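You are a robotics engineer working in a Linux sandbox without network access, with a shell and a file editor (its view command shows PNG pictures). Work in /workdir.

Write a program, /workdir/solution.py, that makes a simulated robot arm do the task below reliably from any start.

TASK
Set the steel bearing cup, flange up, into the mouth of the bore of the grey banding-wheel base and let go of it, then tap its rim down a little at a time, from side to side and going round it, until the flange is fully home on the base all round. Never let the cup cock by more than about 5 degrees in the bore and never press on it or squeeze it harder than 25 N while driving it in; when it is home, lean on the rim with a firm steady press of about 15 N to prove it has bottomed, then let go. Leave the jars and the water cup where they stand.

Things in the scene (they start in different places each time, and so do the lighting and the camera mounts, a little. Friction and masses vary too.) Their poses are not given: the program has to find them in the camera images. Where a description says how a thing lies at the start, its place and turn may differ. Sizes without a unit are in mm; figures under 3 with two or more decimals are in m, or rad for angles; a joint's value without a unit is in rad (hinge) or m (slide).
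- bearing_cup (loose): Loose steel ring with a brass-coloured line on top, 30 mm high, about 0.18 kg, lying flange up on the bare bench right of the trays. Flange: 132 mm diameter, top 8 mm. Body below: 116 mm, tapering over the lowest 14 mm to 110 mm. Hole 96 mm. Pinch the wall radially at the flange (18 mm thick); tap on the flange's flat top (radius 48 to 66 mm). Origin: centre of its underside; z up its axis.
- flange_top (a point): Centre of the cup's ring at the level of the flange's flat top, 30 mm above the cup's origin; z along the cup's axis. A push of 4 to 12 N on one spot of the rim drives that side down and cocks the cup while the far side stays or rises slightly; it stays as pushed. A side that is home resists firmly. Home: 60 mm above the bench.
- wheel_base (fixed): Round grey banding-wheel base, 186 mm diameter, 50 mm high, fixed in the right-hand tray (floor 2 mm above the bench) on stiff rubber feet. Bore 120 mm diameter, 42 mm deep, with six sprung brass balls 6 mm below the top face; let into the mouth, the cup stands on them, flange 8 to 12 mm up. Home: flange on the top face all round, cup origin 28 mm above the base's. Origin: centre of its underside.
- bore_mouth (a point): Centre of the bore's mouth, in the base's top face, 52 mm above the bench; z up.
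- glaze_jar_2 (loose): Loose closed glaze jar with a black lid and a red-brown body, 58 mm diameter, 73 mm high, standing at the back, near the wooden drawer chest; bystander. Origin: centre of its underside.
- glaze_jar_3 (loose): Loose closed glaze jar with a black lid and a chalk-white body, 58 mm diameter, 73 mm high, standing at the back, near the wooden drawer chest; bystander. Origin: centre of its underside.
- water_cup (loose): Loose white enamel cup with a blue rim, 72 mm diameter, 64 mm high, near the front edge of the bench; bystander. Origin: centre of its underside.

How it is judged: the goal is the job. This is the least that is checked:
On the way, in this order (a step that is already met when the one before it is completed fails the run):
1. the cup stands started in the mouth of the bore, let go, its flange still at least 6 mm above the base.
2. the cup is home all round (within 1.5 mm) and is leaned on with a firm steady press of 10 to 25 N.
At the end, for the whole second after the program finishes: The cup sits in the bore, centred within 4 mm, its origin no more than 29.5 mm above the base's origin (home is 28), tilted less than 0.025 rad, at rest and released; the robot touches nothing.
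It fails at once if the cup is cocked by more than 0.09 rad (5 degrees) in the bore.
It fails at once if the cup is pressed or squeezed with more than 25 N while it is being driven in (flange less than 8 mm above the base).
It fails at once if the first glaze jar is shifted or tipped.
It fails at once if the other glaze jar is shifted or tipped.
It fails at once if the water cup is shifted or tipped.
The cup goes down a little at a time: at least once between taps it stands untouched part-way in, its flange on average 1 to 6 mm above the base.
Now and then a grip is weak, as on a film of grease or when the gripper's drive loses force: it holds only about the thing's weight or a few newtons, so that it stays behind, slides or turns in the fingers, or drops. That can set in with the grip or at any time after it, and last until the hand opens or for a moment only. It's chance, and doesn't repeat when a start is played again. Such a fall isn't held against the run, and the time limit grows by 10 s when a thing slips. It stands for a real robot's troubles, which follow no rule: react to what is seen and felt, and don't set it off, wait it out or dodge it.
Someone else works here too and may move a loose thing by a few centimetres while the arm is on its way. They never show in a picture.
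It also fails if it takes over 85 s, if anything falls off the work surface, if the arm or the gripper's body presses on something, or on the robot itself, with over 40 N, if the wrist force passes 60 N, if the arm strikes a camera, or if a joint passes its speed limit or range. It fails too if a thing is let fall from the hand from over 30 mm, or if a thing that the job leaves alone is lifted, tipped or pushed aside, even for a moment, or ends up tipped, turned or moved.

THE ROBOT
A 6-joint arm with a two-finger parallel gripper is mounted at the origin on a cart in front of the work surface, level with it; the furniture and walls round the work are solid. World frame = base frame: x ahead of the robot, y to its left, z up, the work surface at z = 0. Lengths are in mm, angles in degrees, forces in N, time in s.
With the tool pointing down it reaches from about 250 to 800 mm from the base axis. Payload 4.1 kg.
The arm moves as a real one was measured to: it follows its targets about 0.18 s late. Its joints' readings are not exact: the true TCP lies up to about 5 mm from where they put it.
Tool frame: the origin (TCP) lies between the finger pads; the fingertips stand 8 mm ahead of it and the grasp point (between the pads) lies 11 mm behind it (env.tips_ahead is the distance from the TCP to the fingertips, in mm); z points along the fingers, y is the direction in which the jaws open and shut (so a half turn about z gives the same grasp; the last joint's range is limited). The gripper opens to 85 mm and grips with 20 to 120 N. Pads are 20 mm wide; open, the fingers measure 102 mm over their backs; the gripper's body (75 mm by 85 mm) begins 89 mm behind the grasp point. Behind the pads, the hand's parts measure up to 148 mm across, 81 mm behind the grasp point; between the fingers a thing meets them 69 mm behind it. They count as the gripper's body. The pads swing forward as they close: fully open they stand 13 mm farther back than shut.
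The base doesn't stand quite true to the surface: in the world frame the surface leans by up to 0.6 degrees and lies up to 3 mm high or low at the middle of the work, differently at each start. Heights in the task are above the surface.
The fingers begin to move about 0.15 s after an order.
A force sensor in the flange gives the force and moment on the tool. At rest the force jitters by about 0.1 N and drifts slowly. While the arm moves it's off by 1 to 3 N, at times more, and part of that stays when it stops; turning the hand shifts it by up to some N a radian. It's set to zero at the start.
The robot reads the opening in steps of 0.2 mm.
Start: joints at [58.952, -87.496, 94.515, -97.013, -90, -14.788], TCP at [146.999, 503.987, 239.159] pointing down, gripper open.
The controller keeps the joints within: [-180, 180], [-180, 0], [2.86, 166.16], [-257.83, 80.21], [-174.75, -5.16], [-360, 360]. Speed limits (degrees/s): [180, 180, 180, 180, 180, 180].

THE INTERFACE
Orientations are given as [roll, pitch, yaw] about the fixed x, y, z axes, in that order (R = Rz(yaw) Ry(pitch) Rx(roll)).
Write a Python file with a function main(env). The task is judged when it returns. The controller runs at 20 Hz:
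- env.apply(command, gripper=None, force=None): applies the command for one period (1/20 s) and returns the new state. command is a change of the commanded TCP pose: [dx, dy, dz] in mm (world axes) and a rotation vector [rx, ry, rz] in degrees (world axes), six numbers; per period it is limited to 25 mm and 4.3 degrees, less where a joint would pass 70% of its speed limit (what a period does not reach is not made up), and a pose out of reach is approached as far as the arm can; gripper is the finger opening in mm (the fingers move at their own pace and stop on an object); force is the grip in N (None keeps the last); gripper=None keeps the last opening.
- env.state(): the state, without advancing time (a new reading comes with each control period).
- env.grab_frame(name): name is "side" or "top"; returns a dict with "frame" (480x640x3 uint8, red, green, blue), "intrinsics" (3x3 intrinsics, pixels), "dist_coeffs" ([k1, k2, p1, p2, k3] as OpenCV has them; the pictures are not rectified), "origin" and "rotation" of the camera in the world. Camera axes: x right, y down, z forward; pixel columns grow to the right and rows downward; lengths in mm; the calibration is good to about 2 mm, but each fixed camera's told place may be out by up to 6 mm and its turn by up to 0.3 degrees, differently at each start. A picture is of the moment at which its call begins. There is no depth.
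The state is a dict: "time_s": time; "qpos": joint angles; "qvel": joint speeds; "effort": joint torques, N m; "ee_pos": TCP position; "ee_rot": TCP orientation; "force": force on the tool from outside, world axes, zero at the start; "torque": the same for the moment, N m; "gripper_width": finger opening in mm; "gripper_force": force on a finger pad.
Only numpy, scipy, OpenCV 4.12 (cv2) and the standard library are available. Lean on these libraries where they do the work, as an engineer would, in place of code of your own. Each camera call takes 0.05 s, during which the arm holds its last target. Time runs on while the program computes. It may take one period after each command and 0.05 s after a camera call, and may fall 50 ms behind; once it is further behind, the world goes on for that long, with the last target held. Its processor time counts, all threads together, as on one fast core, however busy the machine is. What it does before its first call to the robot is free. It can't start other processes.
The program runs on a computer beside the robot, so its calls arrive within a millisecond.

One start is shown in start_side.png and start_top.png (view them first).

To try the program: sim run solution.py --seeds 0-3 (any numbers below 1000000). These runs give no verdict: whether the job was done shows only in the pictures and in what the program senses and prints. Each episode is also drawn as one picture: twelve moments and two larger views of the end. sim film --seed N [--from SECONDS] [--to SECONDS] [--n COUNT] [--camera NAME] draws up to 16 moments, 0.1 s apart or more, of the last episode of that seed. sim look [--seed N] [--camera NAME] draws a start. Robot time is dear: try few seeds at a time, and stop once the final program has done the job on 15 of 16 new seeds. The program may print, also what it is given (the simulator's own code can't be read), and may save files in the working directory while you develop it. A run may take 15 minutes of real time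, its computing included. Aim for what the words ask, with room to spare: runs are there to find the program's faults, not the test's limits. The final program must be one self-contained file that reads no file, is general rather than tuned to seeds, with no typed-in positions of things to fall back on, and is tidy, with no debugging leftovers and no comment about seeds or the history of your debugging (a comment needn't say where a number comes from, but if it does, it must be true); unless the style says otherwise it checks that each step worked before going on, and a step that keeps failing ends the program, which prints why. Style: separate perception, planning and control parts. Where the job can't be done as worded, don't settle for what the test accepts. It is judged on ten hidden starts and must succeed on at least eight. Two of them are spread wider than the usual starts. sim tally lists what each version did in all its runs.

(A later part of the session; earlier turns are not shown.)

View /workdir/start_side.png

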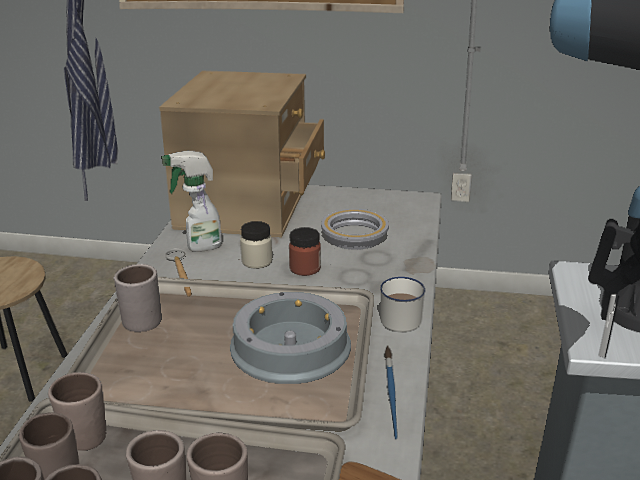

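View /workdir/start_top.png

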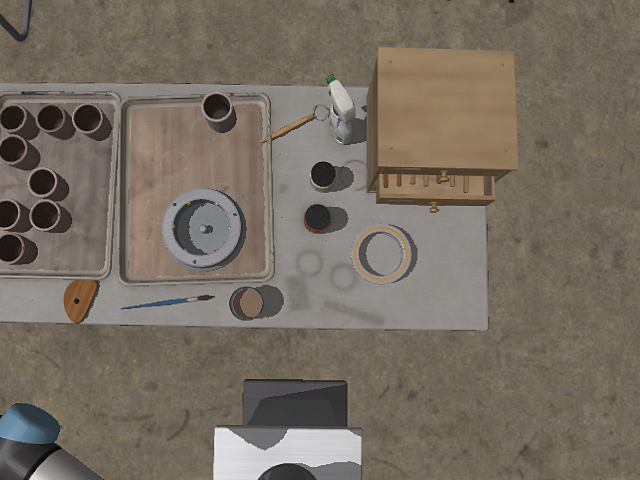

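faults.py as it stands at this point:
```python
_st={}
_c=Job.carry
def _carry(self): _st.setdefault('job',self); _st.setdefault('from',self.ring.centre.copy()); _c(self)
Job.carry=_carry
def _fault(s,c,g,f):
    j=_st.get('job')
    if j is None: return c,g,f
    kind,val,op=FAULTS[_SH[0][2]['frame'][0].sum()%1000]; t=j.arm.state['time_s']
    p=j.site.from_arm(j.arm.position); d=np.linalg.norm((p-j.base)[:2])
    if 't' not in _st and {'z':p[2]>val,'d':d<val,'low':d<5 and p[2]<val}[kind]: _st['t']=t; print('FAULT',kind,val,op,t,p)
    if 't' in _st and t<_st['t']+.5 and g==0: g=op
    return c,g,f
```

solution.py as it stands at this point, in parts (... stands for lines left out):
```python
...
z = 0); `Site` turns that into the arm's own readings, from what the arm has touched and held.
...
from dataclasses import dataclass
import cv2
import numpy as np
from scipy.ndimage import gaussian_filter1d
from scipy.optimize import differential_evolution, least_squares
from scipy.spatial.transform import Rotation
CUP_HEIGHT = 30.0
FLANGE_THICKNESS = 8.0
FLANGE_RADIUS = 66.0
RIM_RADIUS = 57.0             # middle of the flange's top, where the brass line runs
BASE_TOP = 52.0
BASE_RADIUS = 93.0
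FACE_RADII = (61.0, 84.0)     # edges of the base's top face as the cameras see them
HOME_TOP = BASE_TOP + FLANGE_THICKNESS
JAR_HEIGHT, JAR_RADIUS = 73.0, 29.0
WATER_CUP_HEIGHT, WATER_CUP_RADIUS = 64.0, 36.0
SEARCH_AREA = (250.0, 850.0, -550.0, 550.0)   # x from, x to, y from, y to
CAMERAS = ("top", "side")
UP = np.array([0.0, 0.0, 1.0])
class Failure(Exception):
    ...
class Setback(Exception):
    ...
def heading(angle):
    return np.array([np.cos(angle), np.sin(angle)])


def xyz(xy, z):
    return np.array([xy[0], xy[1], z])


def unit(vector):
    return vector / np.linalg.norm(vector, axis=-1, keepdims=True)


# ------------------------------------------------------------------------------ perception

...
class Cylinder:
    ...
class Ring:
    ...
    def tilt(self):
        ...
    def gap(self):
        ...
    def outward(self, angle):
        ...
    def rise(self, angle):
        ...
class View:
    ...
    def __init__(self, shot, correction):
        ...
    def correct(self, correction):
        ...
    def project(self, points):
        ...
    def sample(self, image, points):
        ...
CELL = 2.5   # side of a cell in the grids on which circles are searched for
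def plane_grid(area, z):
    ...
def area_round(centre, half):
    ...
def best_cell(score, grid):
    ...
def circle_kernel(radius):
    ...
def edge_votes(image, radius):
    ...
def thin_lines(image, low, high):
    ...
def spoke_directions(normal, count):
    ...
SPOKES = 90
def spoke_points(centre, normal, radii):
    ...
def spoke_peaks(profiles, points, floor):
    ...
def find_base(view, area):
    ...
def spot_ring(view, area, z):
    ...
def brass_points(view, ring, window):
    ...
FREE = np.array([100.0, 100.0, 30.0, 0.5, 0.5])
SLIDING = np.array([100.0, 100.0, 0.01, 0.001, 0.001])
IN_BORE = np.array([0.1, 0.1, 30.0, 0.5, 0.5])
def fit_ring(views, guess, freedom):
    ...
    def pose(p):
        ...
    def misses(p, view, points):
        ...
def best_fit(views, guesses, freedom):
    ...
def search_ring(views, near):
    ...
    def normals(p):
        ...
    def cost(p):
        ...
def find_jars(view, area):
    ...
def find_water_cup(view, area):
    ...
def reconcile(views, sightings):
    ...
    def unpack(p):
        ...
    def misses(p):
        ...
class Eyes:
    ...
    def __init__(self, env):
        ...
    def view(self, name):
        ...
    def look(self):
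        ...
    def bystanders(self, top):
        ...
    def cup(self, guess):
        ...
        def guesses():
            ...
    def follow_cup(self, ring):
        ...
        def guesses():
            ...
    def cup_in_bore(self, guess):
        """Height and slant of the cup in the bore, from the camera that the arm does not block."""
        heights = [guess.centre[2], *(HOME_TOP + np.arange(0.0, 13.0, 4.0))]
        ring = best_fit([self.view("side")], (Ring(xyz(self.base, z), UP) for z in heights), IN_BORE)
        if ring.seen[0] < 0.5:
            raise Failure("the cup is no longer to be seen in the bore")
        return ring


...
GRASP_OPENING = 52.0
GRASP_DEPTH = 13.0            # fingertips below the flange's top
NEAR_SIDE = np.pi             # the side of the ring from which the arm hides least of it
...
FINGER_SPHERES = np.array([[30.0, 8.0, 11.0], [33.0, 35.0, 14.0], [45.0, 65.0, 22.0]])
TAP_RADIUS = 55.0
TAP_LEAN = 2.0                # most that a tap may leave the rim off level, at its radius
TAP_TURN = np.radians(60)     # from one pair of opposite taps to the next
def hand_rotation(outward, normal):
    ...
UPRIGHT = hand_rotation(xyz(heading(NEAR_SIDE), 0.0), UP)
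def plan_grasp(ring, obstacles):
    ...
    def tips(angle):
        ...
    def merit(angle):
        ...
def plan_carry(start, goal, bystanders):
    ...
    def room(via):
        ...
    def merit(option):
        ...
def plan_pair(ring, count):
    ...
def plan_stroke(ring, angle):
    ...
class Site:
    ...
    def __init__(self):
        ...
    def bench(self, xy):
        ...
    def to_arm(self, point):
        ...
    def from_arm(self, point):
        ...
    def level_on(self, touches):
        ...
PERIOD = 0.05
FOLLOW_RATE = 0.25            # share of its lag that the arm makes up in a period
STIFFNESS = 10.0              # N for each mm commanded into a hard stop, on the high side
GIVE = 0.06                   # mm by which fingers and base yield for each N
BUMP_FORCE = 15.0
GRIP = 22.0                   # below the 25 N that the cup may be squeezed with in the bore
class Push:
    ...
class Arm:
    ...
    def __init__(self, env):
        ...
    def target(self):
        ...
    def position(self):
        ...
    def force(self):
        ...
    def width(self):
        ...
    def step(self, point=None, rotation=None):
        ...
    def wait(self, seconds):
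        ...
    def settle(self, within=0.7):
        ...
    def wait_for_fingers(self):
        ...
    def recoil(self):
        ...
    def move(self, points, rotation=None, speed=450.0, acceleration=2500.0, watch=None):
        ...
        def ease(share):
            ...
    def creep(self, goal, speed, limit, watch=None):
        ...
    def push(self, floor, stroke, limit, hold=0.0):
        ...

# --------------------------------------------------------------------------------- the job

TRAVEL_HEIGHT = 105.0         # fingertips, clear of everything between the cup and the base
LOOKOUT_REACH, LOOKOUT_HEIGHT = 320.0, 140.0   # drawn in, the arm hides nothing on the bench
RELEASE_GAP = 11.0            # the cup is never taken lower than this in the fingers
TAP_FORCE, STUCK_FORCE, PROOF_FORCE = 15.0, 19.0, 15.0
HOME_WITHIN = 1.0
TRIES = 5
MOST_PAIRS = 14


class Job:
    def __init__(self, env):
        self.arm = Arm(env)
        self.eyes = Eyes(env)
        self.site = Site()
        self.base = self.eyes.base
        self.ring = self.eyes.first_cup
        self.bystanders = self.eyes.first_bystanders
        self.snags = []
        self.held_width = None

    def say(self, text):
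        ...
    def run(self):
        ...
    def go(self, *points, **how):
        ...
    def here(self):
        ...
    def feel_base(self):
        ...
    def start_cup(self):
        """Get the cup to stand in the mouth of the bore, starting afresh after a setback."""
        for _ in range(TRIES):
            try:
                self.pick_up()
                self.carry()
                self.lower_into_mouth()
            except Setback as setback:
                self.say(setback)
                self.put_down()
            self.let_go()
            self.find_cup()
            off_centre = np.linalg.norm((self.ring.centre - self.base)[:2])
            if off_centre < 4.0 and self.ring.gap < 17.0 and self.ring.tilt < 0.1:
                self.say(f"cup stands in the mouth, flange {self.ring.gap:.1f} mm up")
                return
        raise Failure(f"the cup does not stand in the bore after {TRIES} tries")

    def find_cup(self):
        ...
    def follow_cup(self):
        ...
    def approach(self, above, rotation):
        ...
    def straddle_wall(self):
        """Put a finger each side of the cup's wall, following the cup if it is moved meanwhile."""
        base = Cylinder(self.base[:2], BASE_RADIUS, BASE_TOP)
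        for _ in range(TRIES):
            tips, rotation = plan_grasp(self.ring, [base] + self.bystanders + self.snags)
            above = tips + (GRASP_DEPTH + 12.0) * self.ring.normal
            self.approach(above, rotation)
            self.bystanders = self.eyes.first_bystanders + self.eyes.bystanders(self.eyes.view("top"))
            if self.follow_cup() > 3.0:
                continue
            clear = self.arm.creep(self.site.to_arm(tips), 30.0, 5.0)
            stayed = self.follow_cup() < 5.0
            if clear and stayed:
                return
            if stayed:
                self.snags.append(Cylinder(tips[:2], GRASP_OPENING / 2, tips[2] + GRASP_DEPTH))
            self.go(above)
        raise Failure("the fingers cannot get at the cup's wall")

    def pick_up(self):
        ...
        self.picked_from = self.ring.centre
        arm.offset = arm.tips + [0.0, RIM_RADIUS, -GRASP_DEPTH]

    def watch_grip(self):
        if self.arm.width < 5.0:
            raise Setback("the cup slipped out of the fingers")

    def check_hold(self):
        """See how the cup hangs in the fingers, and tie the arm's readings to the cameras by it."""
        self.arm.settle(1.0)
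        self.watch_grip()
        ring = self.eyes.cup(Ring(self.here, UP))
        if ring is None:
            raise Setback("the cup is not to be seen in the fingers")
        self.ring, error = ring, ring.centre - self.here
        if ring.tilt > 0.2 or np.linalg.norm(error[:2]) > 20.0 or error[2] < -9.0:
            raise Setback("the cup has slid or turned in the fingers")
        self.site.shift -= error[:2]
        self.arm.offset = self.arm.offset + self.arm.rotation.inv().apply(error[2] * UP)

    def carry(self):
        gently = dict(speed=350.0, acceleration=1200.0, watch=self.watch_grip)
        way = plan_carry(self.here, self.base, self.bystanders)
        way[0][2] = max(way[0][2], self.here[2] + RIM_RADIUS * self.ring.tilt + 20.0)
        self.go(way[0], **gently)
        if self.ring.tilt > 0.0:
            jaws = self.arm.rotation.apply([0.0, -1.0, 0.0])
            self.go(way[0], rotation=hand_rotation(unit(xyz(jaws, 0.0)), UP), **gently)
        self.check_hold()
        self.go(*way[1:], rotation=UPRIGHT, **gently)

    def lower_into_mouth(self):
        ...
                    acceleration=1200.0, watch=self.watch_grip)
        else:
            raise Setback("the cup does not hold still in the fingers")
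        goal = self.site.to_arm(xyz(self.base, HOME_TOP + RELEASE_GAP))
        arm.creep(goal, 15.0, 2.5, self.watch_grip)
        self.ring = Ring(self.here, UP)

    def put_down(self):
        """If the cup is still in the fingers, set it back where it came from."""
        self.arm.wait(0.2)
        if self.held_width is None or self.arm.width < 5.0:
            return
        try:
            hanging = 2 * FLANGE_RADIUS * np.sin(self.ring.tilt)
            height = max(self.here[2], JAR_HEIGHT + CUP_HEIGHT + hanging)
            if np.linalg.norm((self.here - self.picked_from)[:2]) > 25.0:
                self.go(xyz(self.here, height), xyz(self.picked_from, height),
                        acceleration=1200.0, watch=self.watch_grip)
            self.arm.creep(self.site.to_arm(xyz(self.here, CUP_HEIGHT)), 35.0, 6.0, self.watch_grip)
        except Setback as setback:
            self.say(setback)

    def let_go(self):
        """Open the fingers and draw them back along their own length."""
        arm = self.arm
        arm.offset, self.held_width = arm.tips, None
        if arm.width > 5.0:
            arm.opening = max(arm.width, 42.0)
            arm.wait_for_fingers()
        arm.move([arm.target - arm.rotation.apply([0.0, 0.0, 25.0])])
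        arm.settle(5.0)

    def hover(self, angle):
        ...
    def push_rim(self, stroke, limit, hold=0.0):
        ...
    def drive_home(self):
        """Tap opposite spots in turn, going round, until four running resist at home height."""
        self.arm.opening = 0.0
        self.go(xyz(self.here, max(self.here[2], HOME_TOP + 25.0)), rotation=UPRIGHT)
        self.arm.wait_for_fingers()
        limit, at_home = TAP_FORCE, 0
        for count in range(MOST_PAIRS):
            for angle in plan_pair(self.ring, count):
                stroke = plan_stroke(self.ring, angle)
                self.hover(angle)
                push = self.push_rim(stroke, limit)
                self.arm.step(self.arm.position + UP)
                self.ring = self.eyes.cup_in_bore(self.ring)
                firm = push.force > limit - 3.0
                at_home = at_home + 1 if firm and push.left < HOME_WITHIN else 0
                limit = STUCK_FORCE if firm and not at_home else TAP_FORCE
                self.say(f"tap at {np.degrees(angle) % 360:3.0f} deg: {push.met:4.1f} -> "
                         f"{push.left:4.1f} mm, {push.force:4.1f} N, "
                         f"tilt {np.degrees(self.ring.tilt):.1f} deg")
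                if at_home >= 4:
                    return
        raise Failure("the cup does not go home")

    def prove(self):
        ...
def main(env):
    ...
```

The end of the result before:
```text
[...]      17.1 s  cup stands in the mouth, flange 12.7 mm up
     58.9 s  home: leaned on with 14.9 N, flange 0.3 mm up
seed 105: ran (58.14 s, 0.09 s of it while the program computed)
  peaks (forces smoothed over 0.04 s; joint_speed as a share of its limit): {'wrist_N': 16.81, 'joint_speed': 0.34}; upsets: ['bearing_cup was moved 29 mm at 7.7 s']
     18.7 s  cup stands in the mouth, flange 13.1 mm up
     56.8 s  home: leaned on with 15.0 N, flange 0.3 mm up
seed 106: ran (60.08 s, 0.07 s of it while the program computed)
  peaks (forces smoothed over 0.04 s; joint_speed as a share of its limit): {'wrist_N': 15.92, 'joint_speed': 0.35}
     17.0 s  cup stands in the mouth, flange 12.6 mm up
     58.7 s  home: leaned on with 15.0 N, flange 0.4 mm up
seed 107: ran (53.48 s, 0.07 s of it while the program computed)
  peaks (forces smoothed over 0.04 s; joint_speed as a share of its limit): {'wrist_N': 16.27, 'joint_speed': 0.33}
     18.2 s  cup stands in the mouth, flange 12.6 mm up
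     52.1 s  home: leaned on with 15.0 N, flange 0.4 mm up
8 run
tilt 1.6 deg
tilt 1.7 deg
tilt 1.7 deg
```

```bash
cd /workdir; sim film --seed 102 --from 11.4 --to 13.6 --n 12 --camera side; cat solution.py hooks.py > dev.py; sim run dev.py --seeds 102 | grep -v "tap at"
```

```text
picture: /workdir/pics/part_0_102.png
seed 102: ran (67.39 s, 0.19 s of it while the program computed)
  peaks (forces smoothed over 0.04 s; joint_speed as a share of its limit): {'wrist_N': 16.21, 'joint_speed': 0.35}; upsets: ['bearing_cup was moved 26 mm at 7.7 s']
  printed:
      7.0 s    <feel_base> slope [0.58 0.74] z 3.4
     12.4 s    <pick_up> w 16.9
     12.8 s  the cup slipped out of the fingers
     16.6 s    <pick_up> w 16.9
     17.5 s    <check_hold> ring [ -83.67 -325.9    42.51] n [ 0.79 -0.28] seen [0.59 0.96] shift [-0.03  0.41] off [ 0.   57.   -3.51] w 16.9 gf 22.2
     19.6 s    <check_hold> ring [-0.05 -1.79 45.78] n [ 1.11 -0.08] seen [0.67 0.94] shift [0.02 2.2 ] off [ 0.   57.   -5.29] w 16.9 gf 22.2
     20.2 s    <check_hold> ring [-0.04  0.42 35.84] n [ 1.09 -0.12] seen [0.67 0.93] shift [0.06 1.78] off [ 0.   57.   -6.13] w 16.9 gf 22.2
     21.7 s    <lower_into_mouth> gap 12.9
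     22.5 s  cup stands in the mouth, flange 12.8 mm up
     22.5 s    <start_cup> ring [ 0.31  0.45 20.84] n [ 0.83 -0.41] seen [0.6  0.97]
     65.9 s  home: leaned on with 15.0 N, flange 0.4 mm up
     65.9 s    <prove> ring [0.42 0.02 9.15] n [ 0.18 -0.47] seen [1.]
    /workdir/logs/21_20.pkl
seed 102 drawn, picture: /workdir/pics/film_47_102.png
1 run
```

View /workdir/pics/part_0_102.png

```bash
cd /workdir; python3 - <<'E'
import pickle,numpy as np
np.set_printoptions(suppress=True,precision=2,linewidth=170)
log,sh=pickle.load(open('/workdir/logs/21_20.pkl','rb'))
for c,g,f,s in log:
    if 11.9<s['time_s']<13.3 or 16.3<s['time_s']<17.1: print('%.2f'%s['time_s'],g,s['ee_pos'],s['force'],s['torque'],s['gripper_width'].__round__(1),round(s['gripper_force'],1))
E
```

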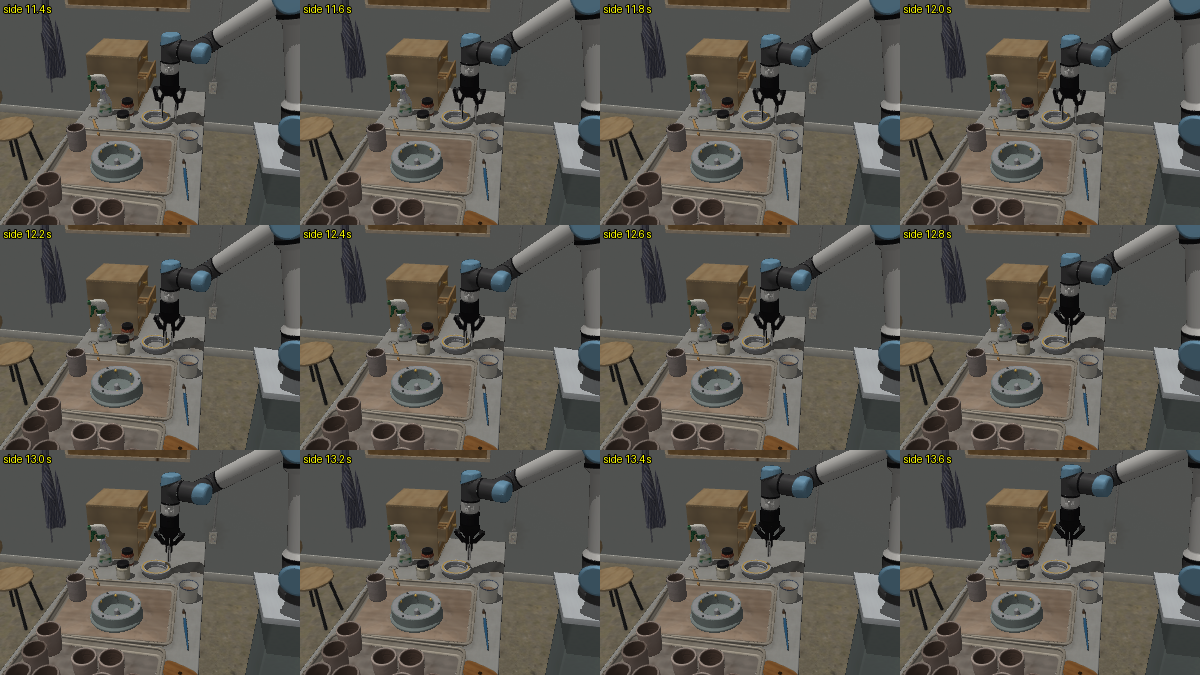

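```text
11.92 0.0 [518.23 -78.67  25.54] [0.23 0.46 0.48] [-0. -0.  0.] 52.0 0.0
11.97 0.0 [518.25 -78.67  25.42] [0.   0.04 0.5 ] [-0.02 -0.01 -0.01] 52.0 0.0
12.02 0.0 [518.25 -78.67  25.35] [0.21 0.13 0.55] [-0.02  0.   -0.  ] 52.0 0.0
12.07 0.0 [518.25 -78.67  25.32] [0.02 0.24 0.21] [-0.02  0.    0.01] 46.1 0.0
12.12 0.0 [518.26 -78.67  25.29] [-0.18 -0.15  0.29] [-0.03  0.   -0.  ] 38.6 0.0
12.17 0.0 [518.26 -78.68  25.27] [ 0.07 -0.09  0.41] [-0.02 -0.    0.01] 31.1 0.0
12.22 0.0 [518.26 -78.67  25.26] [-0.41 -0.21  0.28] [-0.02 -0.01  0.01] 23.6 0.0
12.27 0.0 [518.29 -78.67  25.29] [-0.39  0.71  2.82] [ 0.15 -0.04  0.01] 16.9 23.0
12.32 0.0 [518.37 -78.7   25.37] [-0.33  0.12  2.03] [ 0.02 -0.02 -0.01] 16.9 22.6
12.37 0.0 [518.37 -78.71  25.38] [-0.06 -0.06  1.8 ] [ 0.02 -0.03 -0.01] 16.9 22.6
12.42 0.0 [518.37 -78.71  25.38] [-0.26 -0.06  1.97] [-0.01 -0.04 -0.01] 16.9 22.6
12.47 0.0 [518.38 -78.69  25.38] [0.13 0.4  1.62] [ 0.06 -0.09  0.01] 16.9 22.8
12.52 0.0 [518.31 -78.66  25.5 ] [-0.06 -0.13 -0.48] [-0.02 -0.09  0.01] 18.7 6.4
12.57 0.0 [518.19 -78.65  26.16] [-0.29 -0.13 -0.53] [-0.06 -0.06  0.01] 19.1 2.6
12.62 0.0 [518.12 -78.64  27.97] [-0.94  0.26 -1.17] [-0.05 -0.08 -0.  ] 19.1 2.4
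12.67 0.0 [518.1  -78.62  31.15] [ 0.01 -0.01 -0.83] [-0.05 -0.03  0.  ] 18.9 2.9
12.72 0.0 [518.12 -78.64  35.71] [-0.73 -0.83 -1.04] [-0.03  0.01  0.02] 18.7 3.2
12.77 0.0 [518.19 -78.67  41.48] [-0.2  -1.16 -1.97] [-0.03 -0.01  0.01] 13.8 0.0
12.82 0.0 [518.3  -78.7   48.19] [ 0.39 -1.05 -0.01] [-0.02 -0.   -0.  ] 2.0 0.0
12.87 0.0 [518.41 -78.74  55.43] [-0.14  0.41  0.08] [-0.03 -0.    0.  ] 0.0 0.0
12.92 0.0 [518.61 -78.82  62.13] [ 0.81 -0.17  2.12] [-0.02 -0.03 -0.  ] 0.0 0.0
12.97 0.0 [518.68 -78.84  66.95] [-0.01 -0.19  0.07] [-0.01 -0.01 -0.  ] 0.0 0.0
13.02 0.0 [518.62 -78.81  69.99] [ 0.21 -0.04  0.05] [-0.02  0.   -0.  ] 0.0 0.0
13.07 0.0 [518.51 -78.77  71.83] [ 0.09  0.44 -0.65] [-0.02 -0.01  0.  ] 0.0 0.0
13.12 0.0 [518.37 -78.72  73.2 ] [ 0.65  0.32 -0.63] [-0.02 -0.01 -0.  ] 0.0 0.0
13.17 0.0 [518.22 -78.66  75.16] [-0.67 -0.45 -1.15] [-0.02  0.01  0.01] 0.0 0.0
13.22 0.0 [518.14 -78.63  78.51] [-0.33  0.23 -0.18] [-0.01 -0.    0.01] 0.0 0.0
13.27 0.0 [518.2  -78.66  83.15] [-0.35 -0.13  0.51] [-0.02 -0.    0.  ] 0.0 0.0
16.32 0.0 [517.95 -79.29  25.26] [0.08 0.34 0.47] [-0.02 -0.02 -0.  ] 31.1 0.0
16.37 0.0 [517.96 -79.29  25.26] [0.24 0.33 0.35] [-0.02 -0.01 -0.  ] 23.6 0.0
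16.42 0.0 [517.97 -79.28  25.27] [0.74 1.04 3.  ] [ 0.22 -0.08  0.04] 16.9 23.2
16.47 0.0 [518.07 -79.31  25.36] [-0.07  0.41  1.94] [ 0.   -0.03 -0.02] 16.9 22.7
16.52 0.0 [518.07 -79.32  25.37] [-0.04  0.33  1.84] [-0.01 -0.03 -0.02] 16.9 22.7
16.57 0.0 [518.07 -79.33  25.37] [0.09 0.18 1.87] [-0.   -0.04 -0.01] 16.9 22.7
16.62 0.0 [518.07 -79.33  25.37] [0.01 0.73 1.84] [-0.01 -0.05 -0.02] 16.9 22.7
16.67 0.0 [518.01 -79.31  25.51] [ 0.79 -0.06  0.25] [-0.08 -0.17 -0.01] 16.9 22.6
16.72 0.0 [517.89 -79.27  26.16] [ 0.53  0.02 -1.04] [-0.02 -0.03 -0.  ] 16.9 22.4
16.77 0.0 [517.7  -79.2   27.87] [ 0.21  0.15 -2.31] [-0.01  0.09 -0.  ] 16.9 22.2
16.82 0.0 [517.65 -79.18  31.  ] [ 0.66 -0.87 -3.46] [-0.01  0.08 -0.  ] 16.9 22.2
16.87 0.0 [517.68 -79.2   35.56] [ 0.08 -0.08 -3.45] [-0.02  0.08 -0.01] 16.9 22.2
16.92 0.0 [517.76 -79.22  41.33] [ 0.74  1.06 -3.09] [-0.01  0.08 -0.01] 16.9 22.2
16.97 0.0 [517.86 -79.27  48.03] [ 0.21 -0.29 -3.26] [-0.02  0.08  0.  ] 16.9 22.2
17.02 0.0 [517.97 -79.31  55.29] [-0.63 -0.52 -3.53] [-0.02  0.08  0.  ] 16.9 22.2
17.07 0.0 [518.06 -79.35  62.7 ] [-0.4   0.7  -2.74] [-0.02  0.07 -0.  ] 16.9 22.2
```

```bash
cd /workdir; python3 - <<'E'
s=open('solution.py').read()
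def R(a,b):
    global s
    assert s.count(a)==1,(a,s.count(a)); s=s.replace(a,b)
R('''    def check_hold(self):''','''    def watch_carry(self):
        """Stop for a slack grip, unless the bore below is already the best place for the cup."""
        self.watch_grip()
        if self.arm.pad_force < SLACK_GRIP and apart(self.here, self.base) > 20.0:
            raise Setback("the grip has gone slack")

    def check_hold(self):''')
R('gently = dict(speed=350.0, acceleration=1200.0, watch=self.watch_grip)','gently = dict(speed=350.0, acceleration=1200.0, watch=self.watch_carry)')
a=s.index('    def put_down(self):'); b=s.index('    def let_go(self):')
s=s[:a]+'''    def put_down(self):
        """Set the cup back where it came from or, if the grip won't last, straight down."""
        arm = self.arm
        arm.wait(0.2)
        if self.picked_from is None or arm.empty or arm.pad_force < 0.5:
            return
        over_bystander = any(apart(self.here, b.centre) < FLANGE_RADIUS + b.radius + 10.0
                             for b in self.bystanders)
        take_back = arm.pad_force > SLACK_GRIP or over_bystander
        try:
            if take_back and apart(self.here, self.picked_from) > 25.0:
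                ring = self.eyes.cup(Ring(self.here, UP)) or self.ring
                hanging = 2 * FLANGE_RADIUS * np.sin(ring.tilt)
                height = max(self.here[2], JAR_HEIGHT + CUP_HEIGHT + hanging + 10.0)
                self.go(xyz(self.here, height), xyz(self.picked_from, height),
                        acceleration=1200.0, watch=self.watch_grip)
            arm.creep(self.site.to_arm(xyz(self.here, CUP_HEIGHT)), 35.0, 6.0, self.watch_grip)
        except Setback as setback:
            self.say(setback)

'''+s[b:]
R('''def unit(vector):''','''def apart(a, b):
    """Distance as seen from above."""
    return np.linalg.norm(a[:2] - b[:2])


def unit(vector):''')
R('''            off_centre = np.linalg.norm((self.ring.centre - self.base)[:2])
            if off_centre < 4.0 and''','''            centred = apart(self.ring.centre, self.base) < 4.0
            if centred and''')
R('HOME_WITHIN = 1.0','SLACK_GRIP = GRIP / 3\nHOME_WITHIN = 1.0')
R('''            self.bystanders = self.eyes.first_bystanders + self.eyes.bystanders(self.eyes.view("top"))
''','''            seen_now = self.eyes.bystanders(self.eyes.view("top"))
            self.bystanders = self.eyes.first_bystanders + seen_now
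''')
R('''        ring = best_fit([self.view("side")], (Ring(xyz(self.base, z), UP) for z in heights), IN_BORE)
''','''        guesses = [Ring(xyz(self.base, z), UP) for z in heights]
        ring = best_fit([self.view("side")], guesses, IN_BORE)
''')
R('until four running resist at home height','until four in a row resist at home height')
R('        self.snags = []\n','        self.snags = []             # places where a finger has landed on something\n')
open('solution.py','w').write(s)
import pickle,glob
print(sorted(round(min([st['gripper_force'] for c,g,f,st in pickle.load(open(fn,'rb'))[0] if 12.6<st['time_s']<15 and 15<st['gripper_width']<18 and g==0]),1) for fn in glob.glob('logs/1[0-4]_*')))
E
sed -i "s/t<_st\['t'\]+.5 and g==0: g=op/g==0 and not _st.get('over') and t<_st['t']+dur: g=op\n    if 't' in _st and g and g>30: _st['over']=1/; s/kind,val,op=/kind,val,op,dur=/" faults.py
(cat solution.py hooks.py faults.py; echo "FAULTS={868:('d',230,18.6,99),38:('d',250,18.3,99),691:('d',170,18.3,.15),225:('d',150,18.8,99)}") > dev.py; sim run dev.py --seeds 1,11,16,17 > out.txt; grep -v "tap at" out.txt
```

```text
[20.0, 21.1, 21.3, 22.1, 24.1]
seed 1: ran (67.85 s, 0.5 s of it while the program computed)
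  peaks (forces smoothed over 0.04 s; joint_speed as a share of its limit): {'wrist_N': 16.31, 'joint_speed': 0.46}
  printed:
      7.2 s    <feel_base> slope [-0.35  0.13] z 2.4
     11.2 s    <pick_up> w 18.3
     12.1 s    <check_hold> ring [-138.91 -246.59   37.95] n [ 4.24 -5.17] seen [0.63 0.96] shift [ 6.09 -8.93] off [-0.   57.    1.05] w 17.1 gf 20.5
    FAULT d 230 18.6 12.975 [570.21  10.16  91.37]
     13.2 s  the grip has gone slack
     19.3 s    <pick_up> w 16.9
     20.7 s    <check_hold> ring [-53.62 -93.66  61.7 ] n [ 1.12 -0.87] seen [0.4  0.96] shift [ 6.13 -8.97] off [ 0.  57.  -2.9] w 16.9 gf 22.7
     21.9 s    <check_hold> ring [-0.66 -1.19 44.82] n [ 1.55 -0.69] seen [0.6  0.82] shift [ 6.79 -7.79] off [ 0.   57.   -3.72] w 16.9 gf 22.7
     22.5 s    <check_hold> ring [ 0.07  0.32 35.77] n [ 1.54 -0.71] seen [0.6  0.81] shift [ 6.71 -8.11] off [ 0.   57.   -4.49] w 16.9 gf 22.7
     24.1 s    <lower_into_mouth> gap 11.0
     25.0 s  cup stands in the mouth, flange 12.1 mm up
     25.0 s    <start_cup> ring [ 0.82  0.92 20.13] n [ 0.95 -0.53] seen [0.61 0.84]
     66.3 s  home: leaned on with 15.0 N, flange 0.4 mm up
     66.3 s    <prove> ring [0.62 0.01 9.03] n [ 0.72 -0.99] seen [0.97]
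    /workdir/logs/23_868.pkl
seed 11: ran (65.58 s, 0.28 s of it while the program computed)
  peaks (forces smoothed over 0.04 s; joint_speed as a share of its limit): {'wrist_N': 16.25, 'joint_speed': 0.44}
  printed:
      7.3 s    <feel_base> slope [ 0.96 -0.23] z 0.2
     11.4 s    <pick_up> w 16.7
     12.4 s    <check_hold> ring [-137.67 -319.26   62.76] n [ 1.2  -0.73] seen [0.6  0.96] shift [ 1.55 -1.88] off [-0.   57.   -2.76] w 16.7 gf 18.8
    FAULT d 250 18.3 13.575 [498.46  11.86 117.07]
     13.8 s  the grip has gone slack
     20.5 s    <pick_up> w 16.5
     21.2 s    <check_hold> ring [ -89.06 -113.82   42.57] n [-1.32 -1.97] seen [0.6  0.94] shift [ 1.7  -1.26] off [-0.04 56.93 -3.57] w 16.5 gf 23.1
     22.6 s    <check_hold> ring [-0.49 -0.63 44.71] n [0.24 0.25] seen [0.6  0.93] shift [ 2.19 -0.63] off [-0.03 56.94 -4.28] w 16.5 gf 23.1
     23.1 s    <check_hold> ring [ 0.06  0.31 35.76] n [0.4  0.27] seen [0.6  0.93] shift [ 2.13 -0.94] off [-0.03 56.95 -5.04] w 16.5 gf 23.1
     24.6 s    <lower_into_mouth> gap 13.7
     25.4 s  cup stands in the mouth, flange 13.1 mm up
     25.4 s    <start_cup> ring [ 0.47  1.38 21.06] n [-0.01  0.49] seen [0.61 0.96]
     64.1 s  home: leaned on with 15.0 N, flange 0.4 mm up
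     64.1 s    <prove> ring [0.93 0.02 7.6 ] n [-0.08 -0.27] seen [1.]
    /workdir/logs/24_38.pkl
seed 16: ran (71.81 s, 0.36 s of it while the program computed)
  peaks (forces smoothed over 0.04 s; joint_speed as a share of its limit): {'wrist_N': 16.08, 'joint_speed': 0.33}; upsets: ['bearing_cup was moved 20 mm at 7.5 s']
  printed:
      6.8 s    <feel_base> slope [ 0.47 -0.02] z 5.0
     12.3 s    <pick_up> w 16.5
     13.2 s    <check_hold> ring [-110.81 -308.8    42.69] n [0.65 0.11] seen [0.61 0.96] shift [ 2.76 -0.5 ] off [-0.   57.   -3.69] w 16.5 gf 22.5
    FAULT d 170 18.3 14.225 [578.85  67.6   95.45]
     14.4 s  the grip has gone slack
     22.8 s    <pick_up> w 16.5
     23.7 s    <check_hold> ring [-108.19 -308.82   42.83] n [ 0.63 -0.01] seen [0.6  0.96] shift [ 2.72 -0.47] off [ 0.   57.   -3.83] w 16.5 gf 22.6
     25.5 s    <check_hold> ring [-0.18 -1.36 46.59] n [0.87 0.09] seen [0.63 0.94] shift [2.9  0.89] off [ 0.   57.   -6.42] w 16.5 gf 22.6
     26.1 s    <check_hold> ring [ 0.12  0.55 35.81] n [0.9  0.05] seen [0.63 0.93] shift [2.78 0.33] off [ 0.   57.   -7.23] w 16.5 gf 22.6
     27.6 s    <lower_into_mouth> gap 12.9
     28.4 s  cup stands in the mouth, flange 12.8 mm up
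     28.4 s    <start_cup> ring [ 0.39  0.82 20.76] n [ 0.63 -0.15] seen [0.64 0.97]
     70.3 s  home: leaned on with 15.0 N, flange 0.4 mm up
     70.3 s    <prove> ring [0.74 0.01 9.2 ] n [-0.04 -0.4 ] seen [1.]
    /workdir/logs/25_691.pkl
seed 17: ran (59.98 s, 0.23 s of it while the program computed)
  peaks (forces smoothed over 0.04 s; joint_speed as a share of its limit): {'wrist_N': 16.17, 'joint_speed': 0.34}
  printed:
      6.5 s    <feel_base> slope [0.69 0.97] z 7.0
     10.8 s    <pick_up> w 17.1
     11.7 s    <check_hold> ring [-184.53 -344.31   42.33] n [ 0.84 -0.59] seen [0.71 0.97] shift [6.51 1.49] off [-0.   57.   -3.33] w 17.1 gf 21.3
    FAULT d 150 18.8 13.025 [570.32 132.78  95.78]
     13.2 s  the grip has gone slack
     17.5 s    <pick_up> w 17.1
     18.2 s    <check_hold> ring [-13.25 -33.3   47.39] n [2.69 3.33] seen [0.66 0.93] shift [5.66 3.18] off [ 0.01 57.02 -1.94] w 17.1 gf 19.9
     19.2 s    <check_hold> ring [-0.06 -0.75 44.21] n [ 0.05 -0.01] seen [0.64 0.92] shift [5.72 3.93] off [ 0.02 57.03 -2.15] w 17.1 gf 19.9
     19.8 s    <check_hold> ring [ 0.02  0.51 35.66] n [ 0.04 -0.03] seen [0.64 0.92] shift [5.7  3.42] off [ 0.06 57.05 -2.81] w 17.1 gf 19.9
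     21.3 s    <lower_into_mouth> gap 12.7
     22.1 s  cup stands in the mouth, flange 12.8 mm up
     22.1 s    <start_cup> ring [-0.21  0.38 20.8 ] n [-0.46 -0.51] seen [0.64 0.96]
     58.5 s  home: leaned on with 15.0 N, flange 0.3 mm up
     58.5 s    <prove> ring [0.33 0.02 9.17] n [-0.04 -0.4 ] seen [1.]
    /workdir/logs/22_225.pkl
seed 1 drawn, picture: /workdir/pics/film_51_1.png
seed 11 drawn, picture: /workdir/pics/film_51_11.png
seed 16 drawn, picture: /workdir/pics/film_51_16.png
seed 17 drawn, picture: /workdir/pics/film_51_17.png
4 run
```

```bash
cd /workdir; sim run solution.py --seeds 200-207 > outA.txt; sim run solution.py --seeds 208-215 > outB.txt; cat outA.txt outB.txt > out.txt; grep -v "tap at\|printed\|drawn\| run$" out.txt | sed 's/(forces.*limit)//'; grep -o "tilt.*" out.txt | sort | tail -3; grep -o "[0-9.]* N, tilt" out.txt | sort -n | tail -1; grep drawn out.txt | tail -16; awk '/^seed.*ran/{if(n)printf n" ";n=0} /tap at/{n++} END{print n}' out.txt
```

```bash
cd /workdir; cat > t3.py <<'E'
from solution import *
import pickle,glob
class E:
    def __init__(s,d): s.d=d
    def grab_frame(s,n): return s.d[n]
rows=[]
for fn in sorted(glob.glob('logs/*'),key=lambda f:int(f[5:].split('_')[0]))[7:]:
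    log,sh=pickle.load(open(fn,'rb')); e=Eyes(E({'top':sh[0][2],'side':sh[1][2]}))
    last=[s for s in sh if s[1]=='top'][-1][2]; now=e.bystanders(View(last,e.corrections[0]))
    print(fn,[round(float(min(np.linalg.norm(b.centre-n.centre) for n in now)),1) for b in e.first_bystanders])
E
python3 t3.py
```

```text
seed 200: ran (60.58 s, 0.07 s of it while the program computed)
  peaks : {'wrist_N': 16.52, 'joint_speed': 0.33}
     16.9 s  cup stands in the mouth, flange 13.5 mm up
     59.2 s  home: leaned on with 15.0 N, flange 0.3 mm up
seed 201: ran (78.28 s, 0.07 s of it while the program computed)
  peaks : {'wrist_N': 16.35, 'joint_speed': 0.36}
     11.6 s  the grip has gone slack
     22.0 s  cup stands in the mouth, flange 13.2 mm up
     76.9 s  home: leaned on with 14.9 N, flange 0.3 mm up
seed 202: ran (56.08 s, 0.07 s of it while the program computed)
  peaks : {'wrist_N': 16.27, 'joint_speed': 0.34}
     17.7 s  cup stands in the mouth, flange 13.2 mm up
     54.7 s  home: leaned on with 15.0 N, flange 0.4 mm up
seed 203: ran (59.89 s, 0.09 s of it while the program computed)
  peaks : {'wrist_N': 16.49, 'joint_speed': 0.34}; upsets: ['bearing_cup was moved 23 mm at 7.8 s']
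     18.1 s  cup stands in the mouth, flange 13.3 mm up
     58.5 s  home: leaned on with 15.0 N, flange 0.4 mm up
seed 204: ran (55.53 s, 0.07 s of it while the program computed)
  peaks : {'wrist_N': 16.06, 'joint_speed': 0.33}
     16.5 s  cup stands in the mouth, flange 13.0 mm up
     54.2 s  home: leaned on with 15.0 N, flange 0.4 mm up
seed 205: ran (57.33 s, 0.07 s of it while the program computed)
  peaks : {'wrist_N': 16.26, 'joint_speed': 0.35}; upsets: ['bearing_cup was moved 21 mm at 8.0 s']
     19.1 s  cup stands in the mouth, flange 11.7 mm up
     56.0 s  home: leaned on with 14.9 N, flange 0.4 mm up
seed 206: ran (57.38 s, 0.07 s of it while the program computed)
  peaks : {'wrist_N': 16.15, 'joint_speed': 0.33}; upsets: ['bearing_cup was moved 22 mm at 8.0 s']
     18.1 s  cup stands in the mouth, flange 11.9 mm up
     56.0 s  home: leaned on with 15.0 N, flange 0.3 mm up
seed 207: ran (63.58 s, 0.08 s of it while the program computed)
  peaks : {'wrist_N': 16.42, 'joint_speed': 0.35}; upsets: ['bearing_cup was moved 16 mm at 7.5 s']
     18.4 s  cup stands in the mouth, flange 12.4 mm up
     62.2 s  home: leaned on with 15.0 N, flange 0.4 mm up
seed 208: ran (53.33 s, 0.07 s of it while the program computed)
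  peaks : {'wrist_N': 16.38, 'joint_speed': 0.37}
     17.1 s  cup stands in the mouth, flange 12.6 mm up
     52.0 s  home: leaned on with 14.9 N, flange 0.4 mm up
seed 209: ran (55.03 s, 0.07 s of it while the program computed)
  peaks : {'wrist_N': 16.23, 'joint_speed': 0.34}
     16.5 s  cup stands in the mouth, flange 12.2 mm up
     53.7 s  home: leaned on with 15.0 N, flange 0.4 mm up
seed 210: ran (59.53 s, 0.08 s of it while the program computed)
  peaks : {'wrist_N': 16.58, 'joint_speed': 0.33}; upsets: ['bearing_cup was moved 23 mm at 8.3 s']
     19.4 s  cup stands in the mouth, flange 13.2 mm up
     58.2 s  home: leaned on with 15.0 N, flange 0.4 mm up
seed 211: ran (56.23 s, 0.07 s of it while the program computed)
  peaks : {'wrist_N': 16.48, 'joint_speed': 0.34}; upsets: ['bearing_cup was moved 22 mm at 7.9 s']
     18.5 s  cup stands in the mouth, flange 11.9 mm up
     54.9 s  home: leaned on with 15.0 N, flange 0.4 mm up
seed 212: ran (57.38 s, 0.07 s of it while the program computed)
  peaks : {'wrist_N': 16.21, 'joint_speed': 0.34}
     16.7 s  cup stands in the mouth, flange 11.9 mm up
     56.0 s  home: leaned on with 14.9 N, flange 0.3 mm up
seed 213: ran (54.77 s, 0.07 s of it while the program computed)
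  peaks : {'wrist_N': 16.42, 'joint_speed': 0.35}
     16.0 s  cup stands in the mouth, flange 12.6 mm up
     53.4 s  home: leaned on with 15.0 N, flange 0.3 mm up
seed 214: ran (56.33 s, 0.07 s of it while the program computed)
  peaks : {'wrist_N': 16.55, 'joint_speed': 0.35}; upsets: ['bearing_cup was moved 24 mm at 7.6 s']
     19.0 s  cup stands in the mouth, flange 13.1 mm up
     55.0 s  home: leaned on with 15.0 N, flange 0.4 mm up
seed 215: ran (63.47 s, 0.07 s of it while the program computed)
  peaks : {'wrist_N': 16.37, 'joint_speed': 0.36}; upsets: ['bearing_cup was moved 25 mm at 7.9 s']
     18.8 s  cup stands in the mouth, flange 12.8 mm up
     62.1 s  home: leaned on with 15.0 N, flange 0.4 mm up
tilt 1.8 deg
tilt 1.9 deg
tilt 2.0 deg
13.6 N, tilt
seed 200 drawn, picture: /workdir/pics/film_59_200.png
seed 201 drawn, picture: /workdir/pics/film_59_201.png
seed 202 drawn, picture: /workdir/pics/film_59_202.png
seed 203 drawn, picture: /workdir/pics/film_59_203.png
seed 204 drawn, picture: /workdir/pics/film_59_204.png
seed 205 drawn, picture: /workdir/pics/film_59_205.png
seed 206 drawn, picture: /workdir/pics/film_59_206.png
seed 207 drawn, picture: /workdir/pics/film_59_207.png
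seed 208 drawn, picture: /workdir/pics/film_67_208.png
seed 209 drawn, picture: /workdir/pics/film_67_209.png
seed 210 drawn, picture: /workdir/pics/film_67_210.png
seed 211 drawn, picture: /workdir/pics/film_67_211.png
seed 212 drawn, picture: /workdir/pics/film_67_212.png
seed 213 drawn, picture: /workdir/pics/film_67_213.png
seed 214 drawn, picture: /workdir/pics/film_67_214.png
seed 215 drawn, picture: /workdir/pics/film_67_215.png
18 24 16 18 16 17 17 20 14 16 16 16 17 16 15 19
```

```text
logs/7_225.pkl [0.0, 0.0, 120.2]
logs/8_868.pkl [0.0, 2.5, 126.5]
logs/9_38.pkl [0.0, 0.0, 241.7]
logs/10_691.pkl [0.0, 0.0, 230.5]
logs/11_566.pkl [0.0, 0.0, 157.9]
logs/12_659.pkl [0.0, 0.0, 118.8]
logs/13_384.pkl [0.0, 2.5, 186.0]
logs/14_892.pkl [0.0, 0.0, 218.4]
logs/15_225.pkl [0.0, 0.0, 223.4]
logs/16_868.pkl [0.0, 0.0, 151.6]
logs/17_38.pkl [0.0, 0.0, 117.8]
logs/18_691.pkl [0.0, 0.0, 164.8]
logs/19_892.pkl [0.0, 0.0, 216.4]
logs/20_659.pkl [0.0, 0.0, 107.5]
logs/21_20.pkl [0.0, 0.0, 145.6]
logs/22_225.pkl [0.0, 0.0, 213.7]
logs/23_868.pkl [0.0, 0.0, 68.2]
logs/24_38.pkl [0.0, 0.0, 115.4]
logs/25_691.pkl [0.0, 0.0, 160.3]
```

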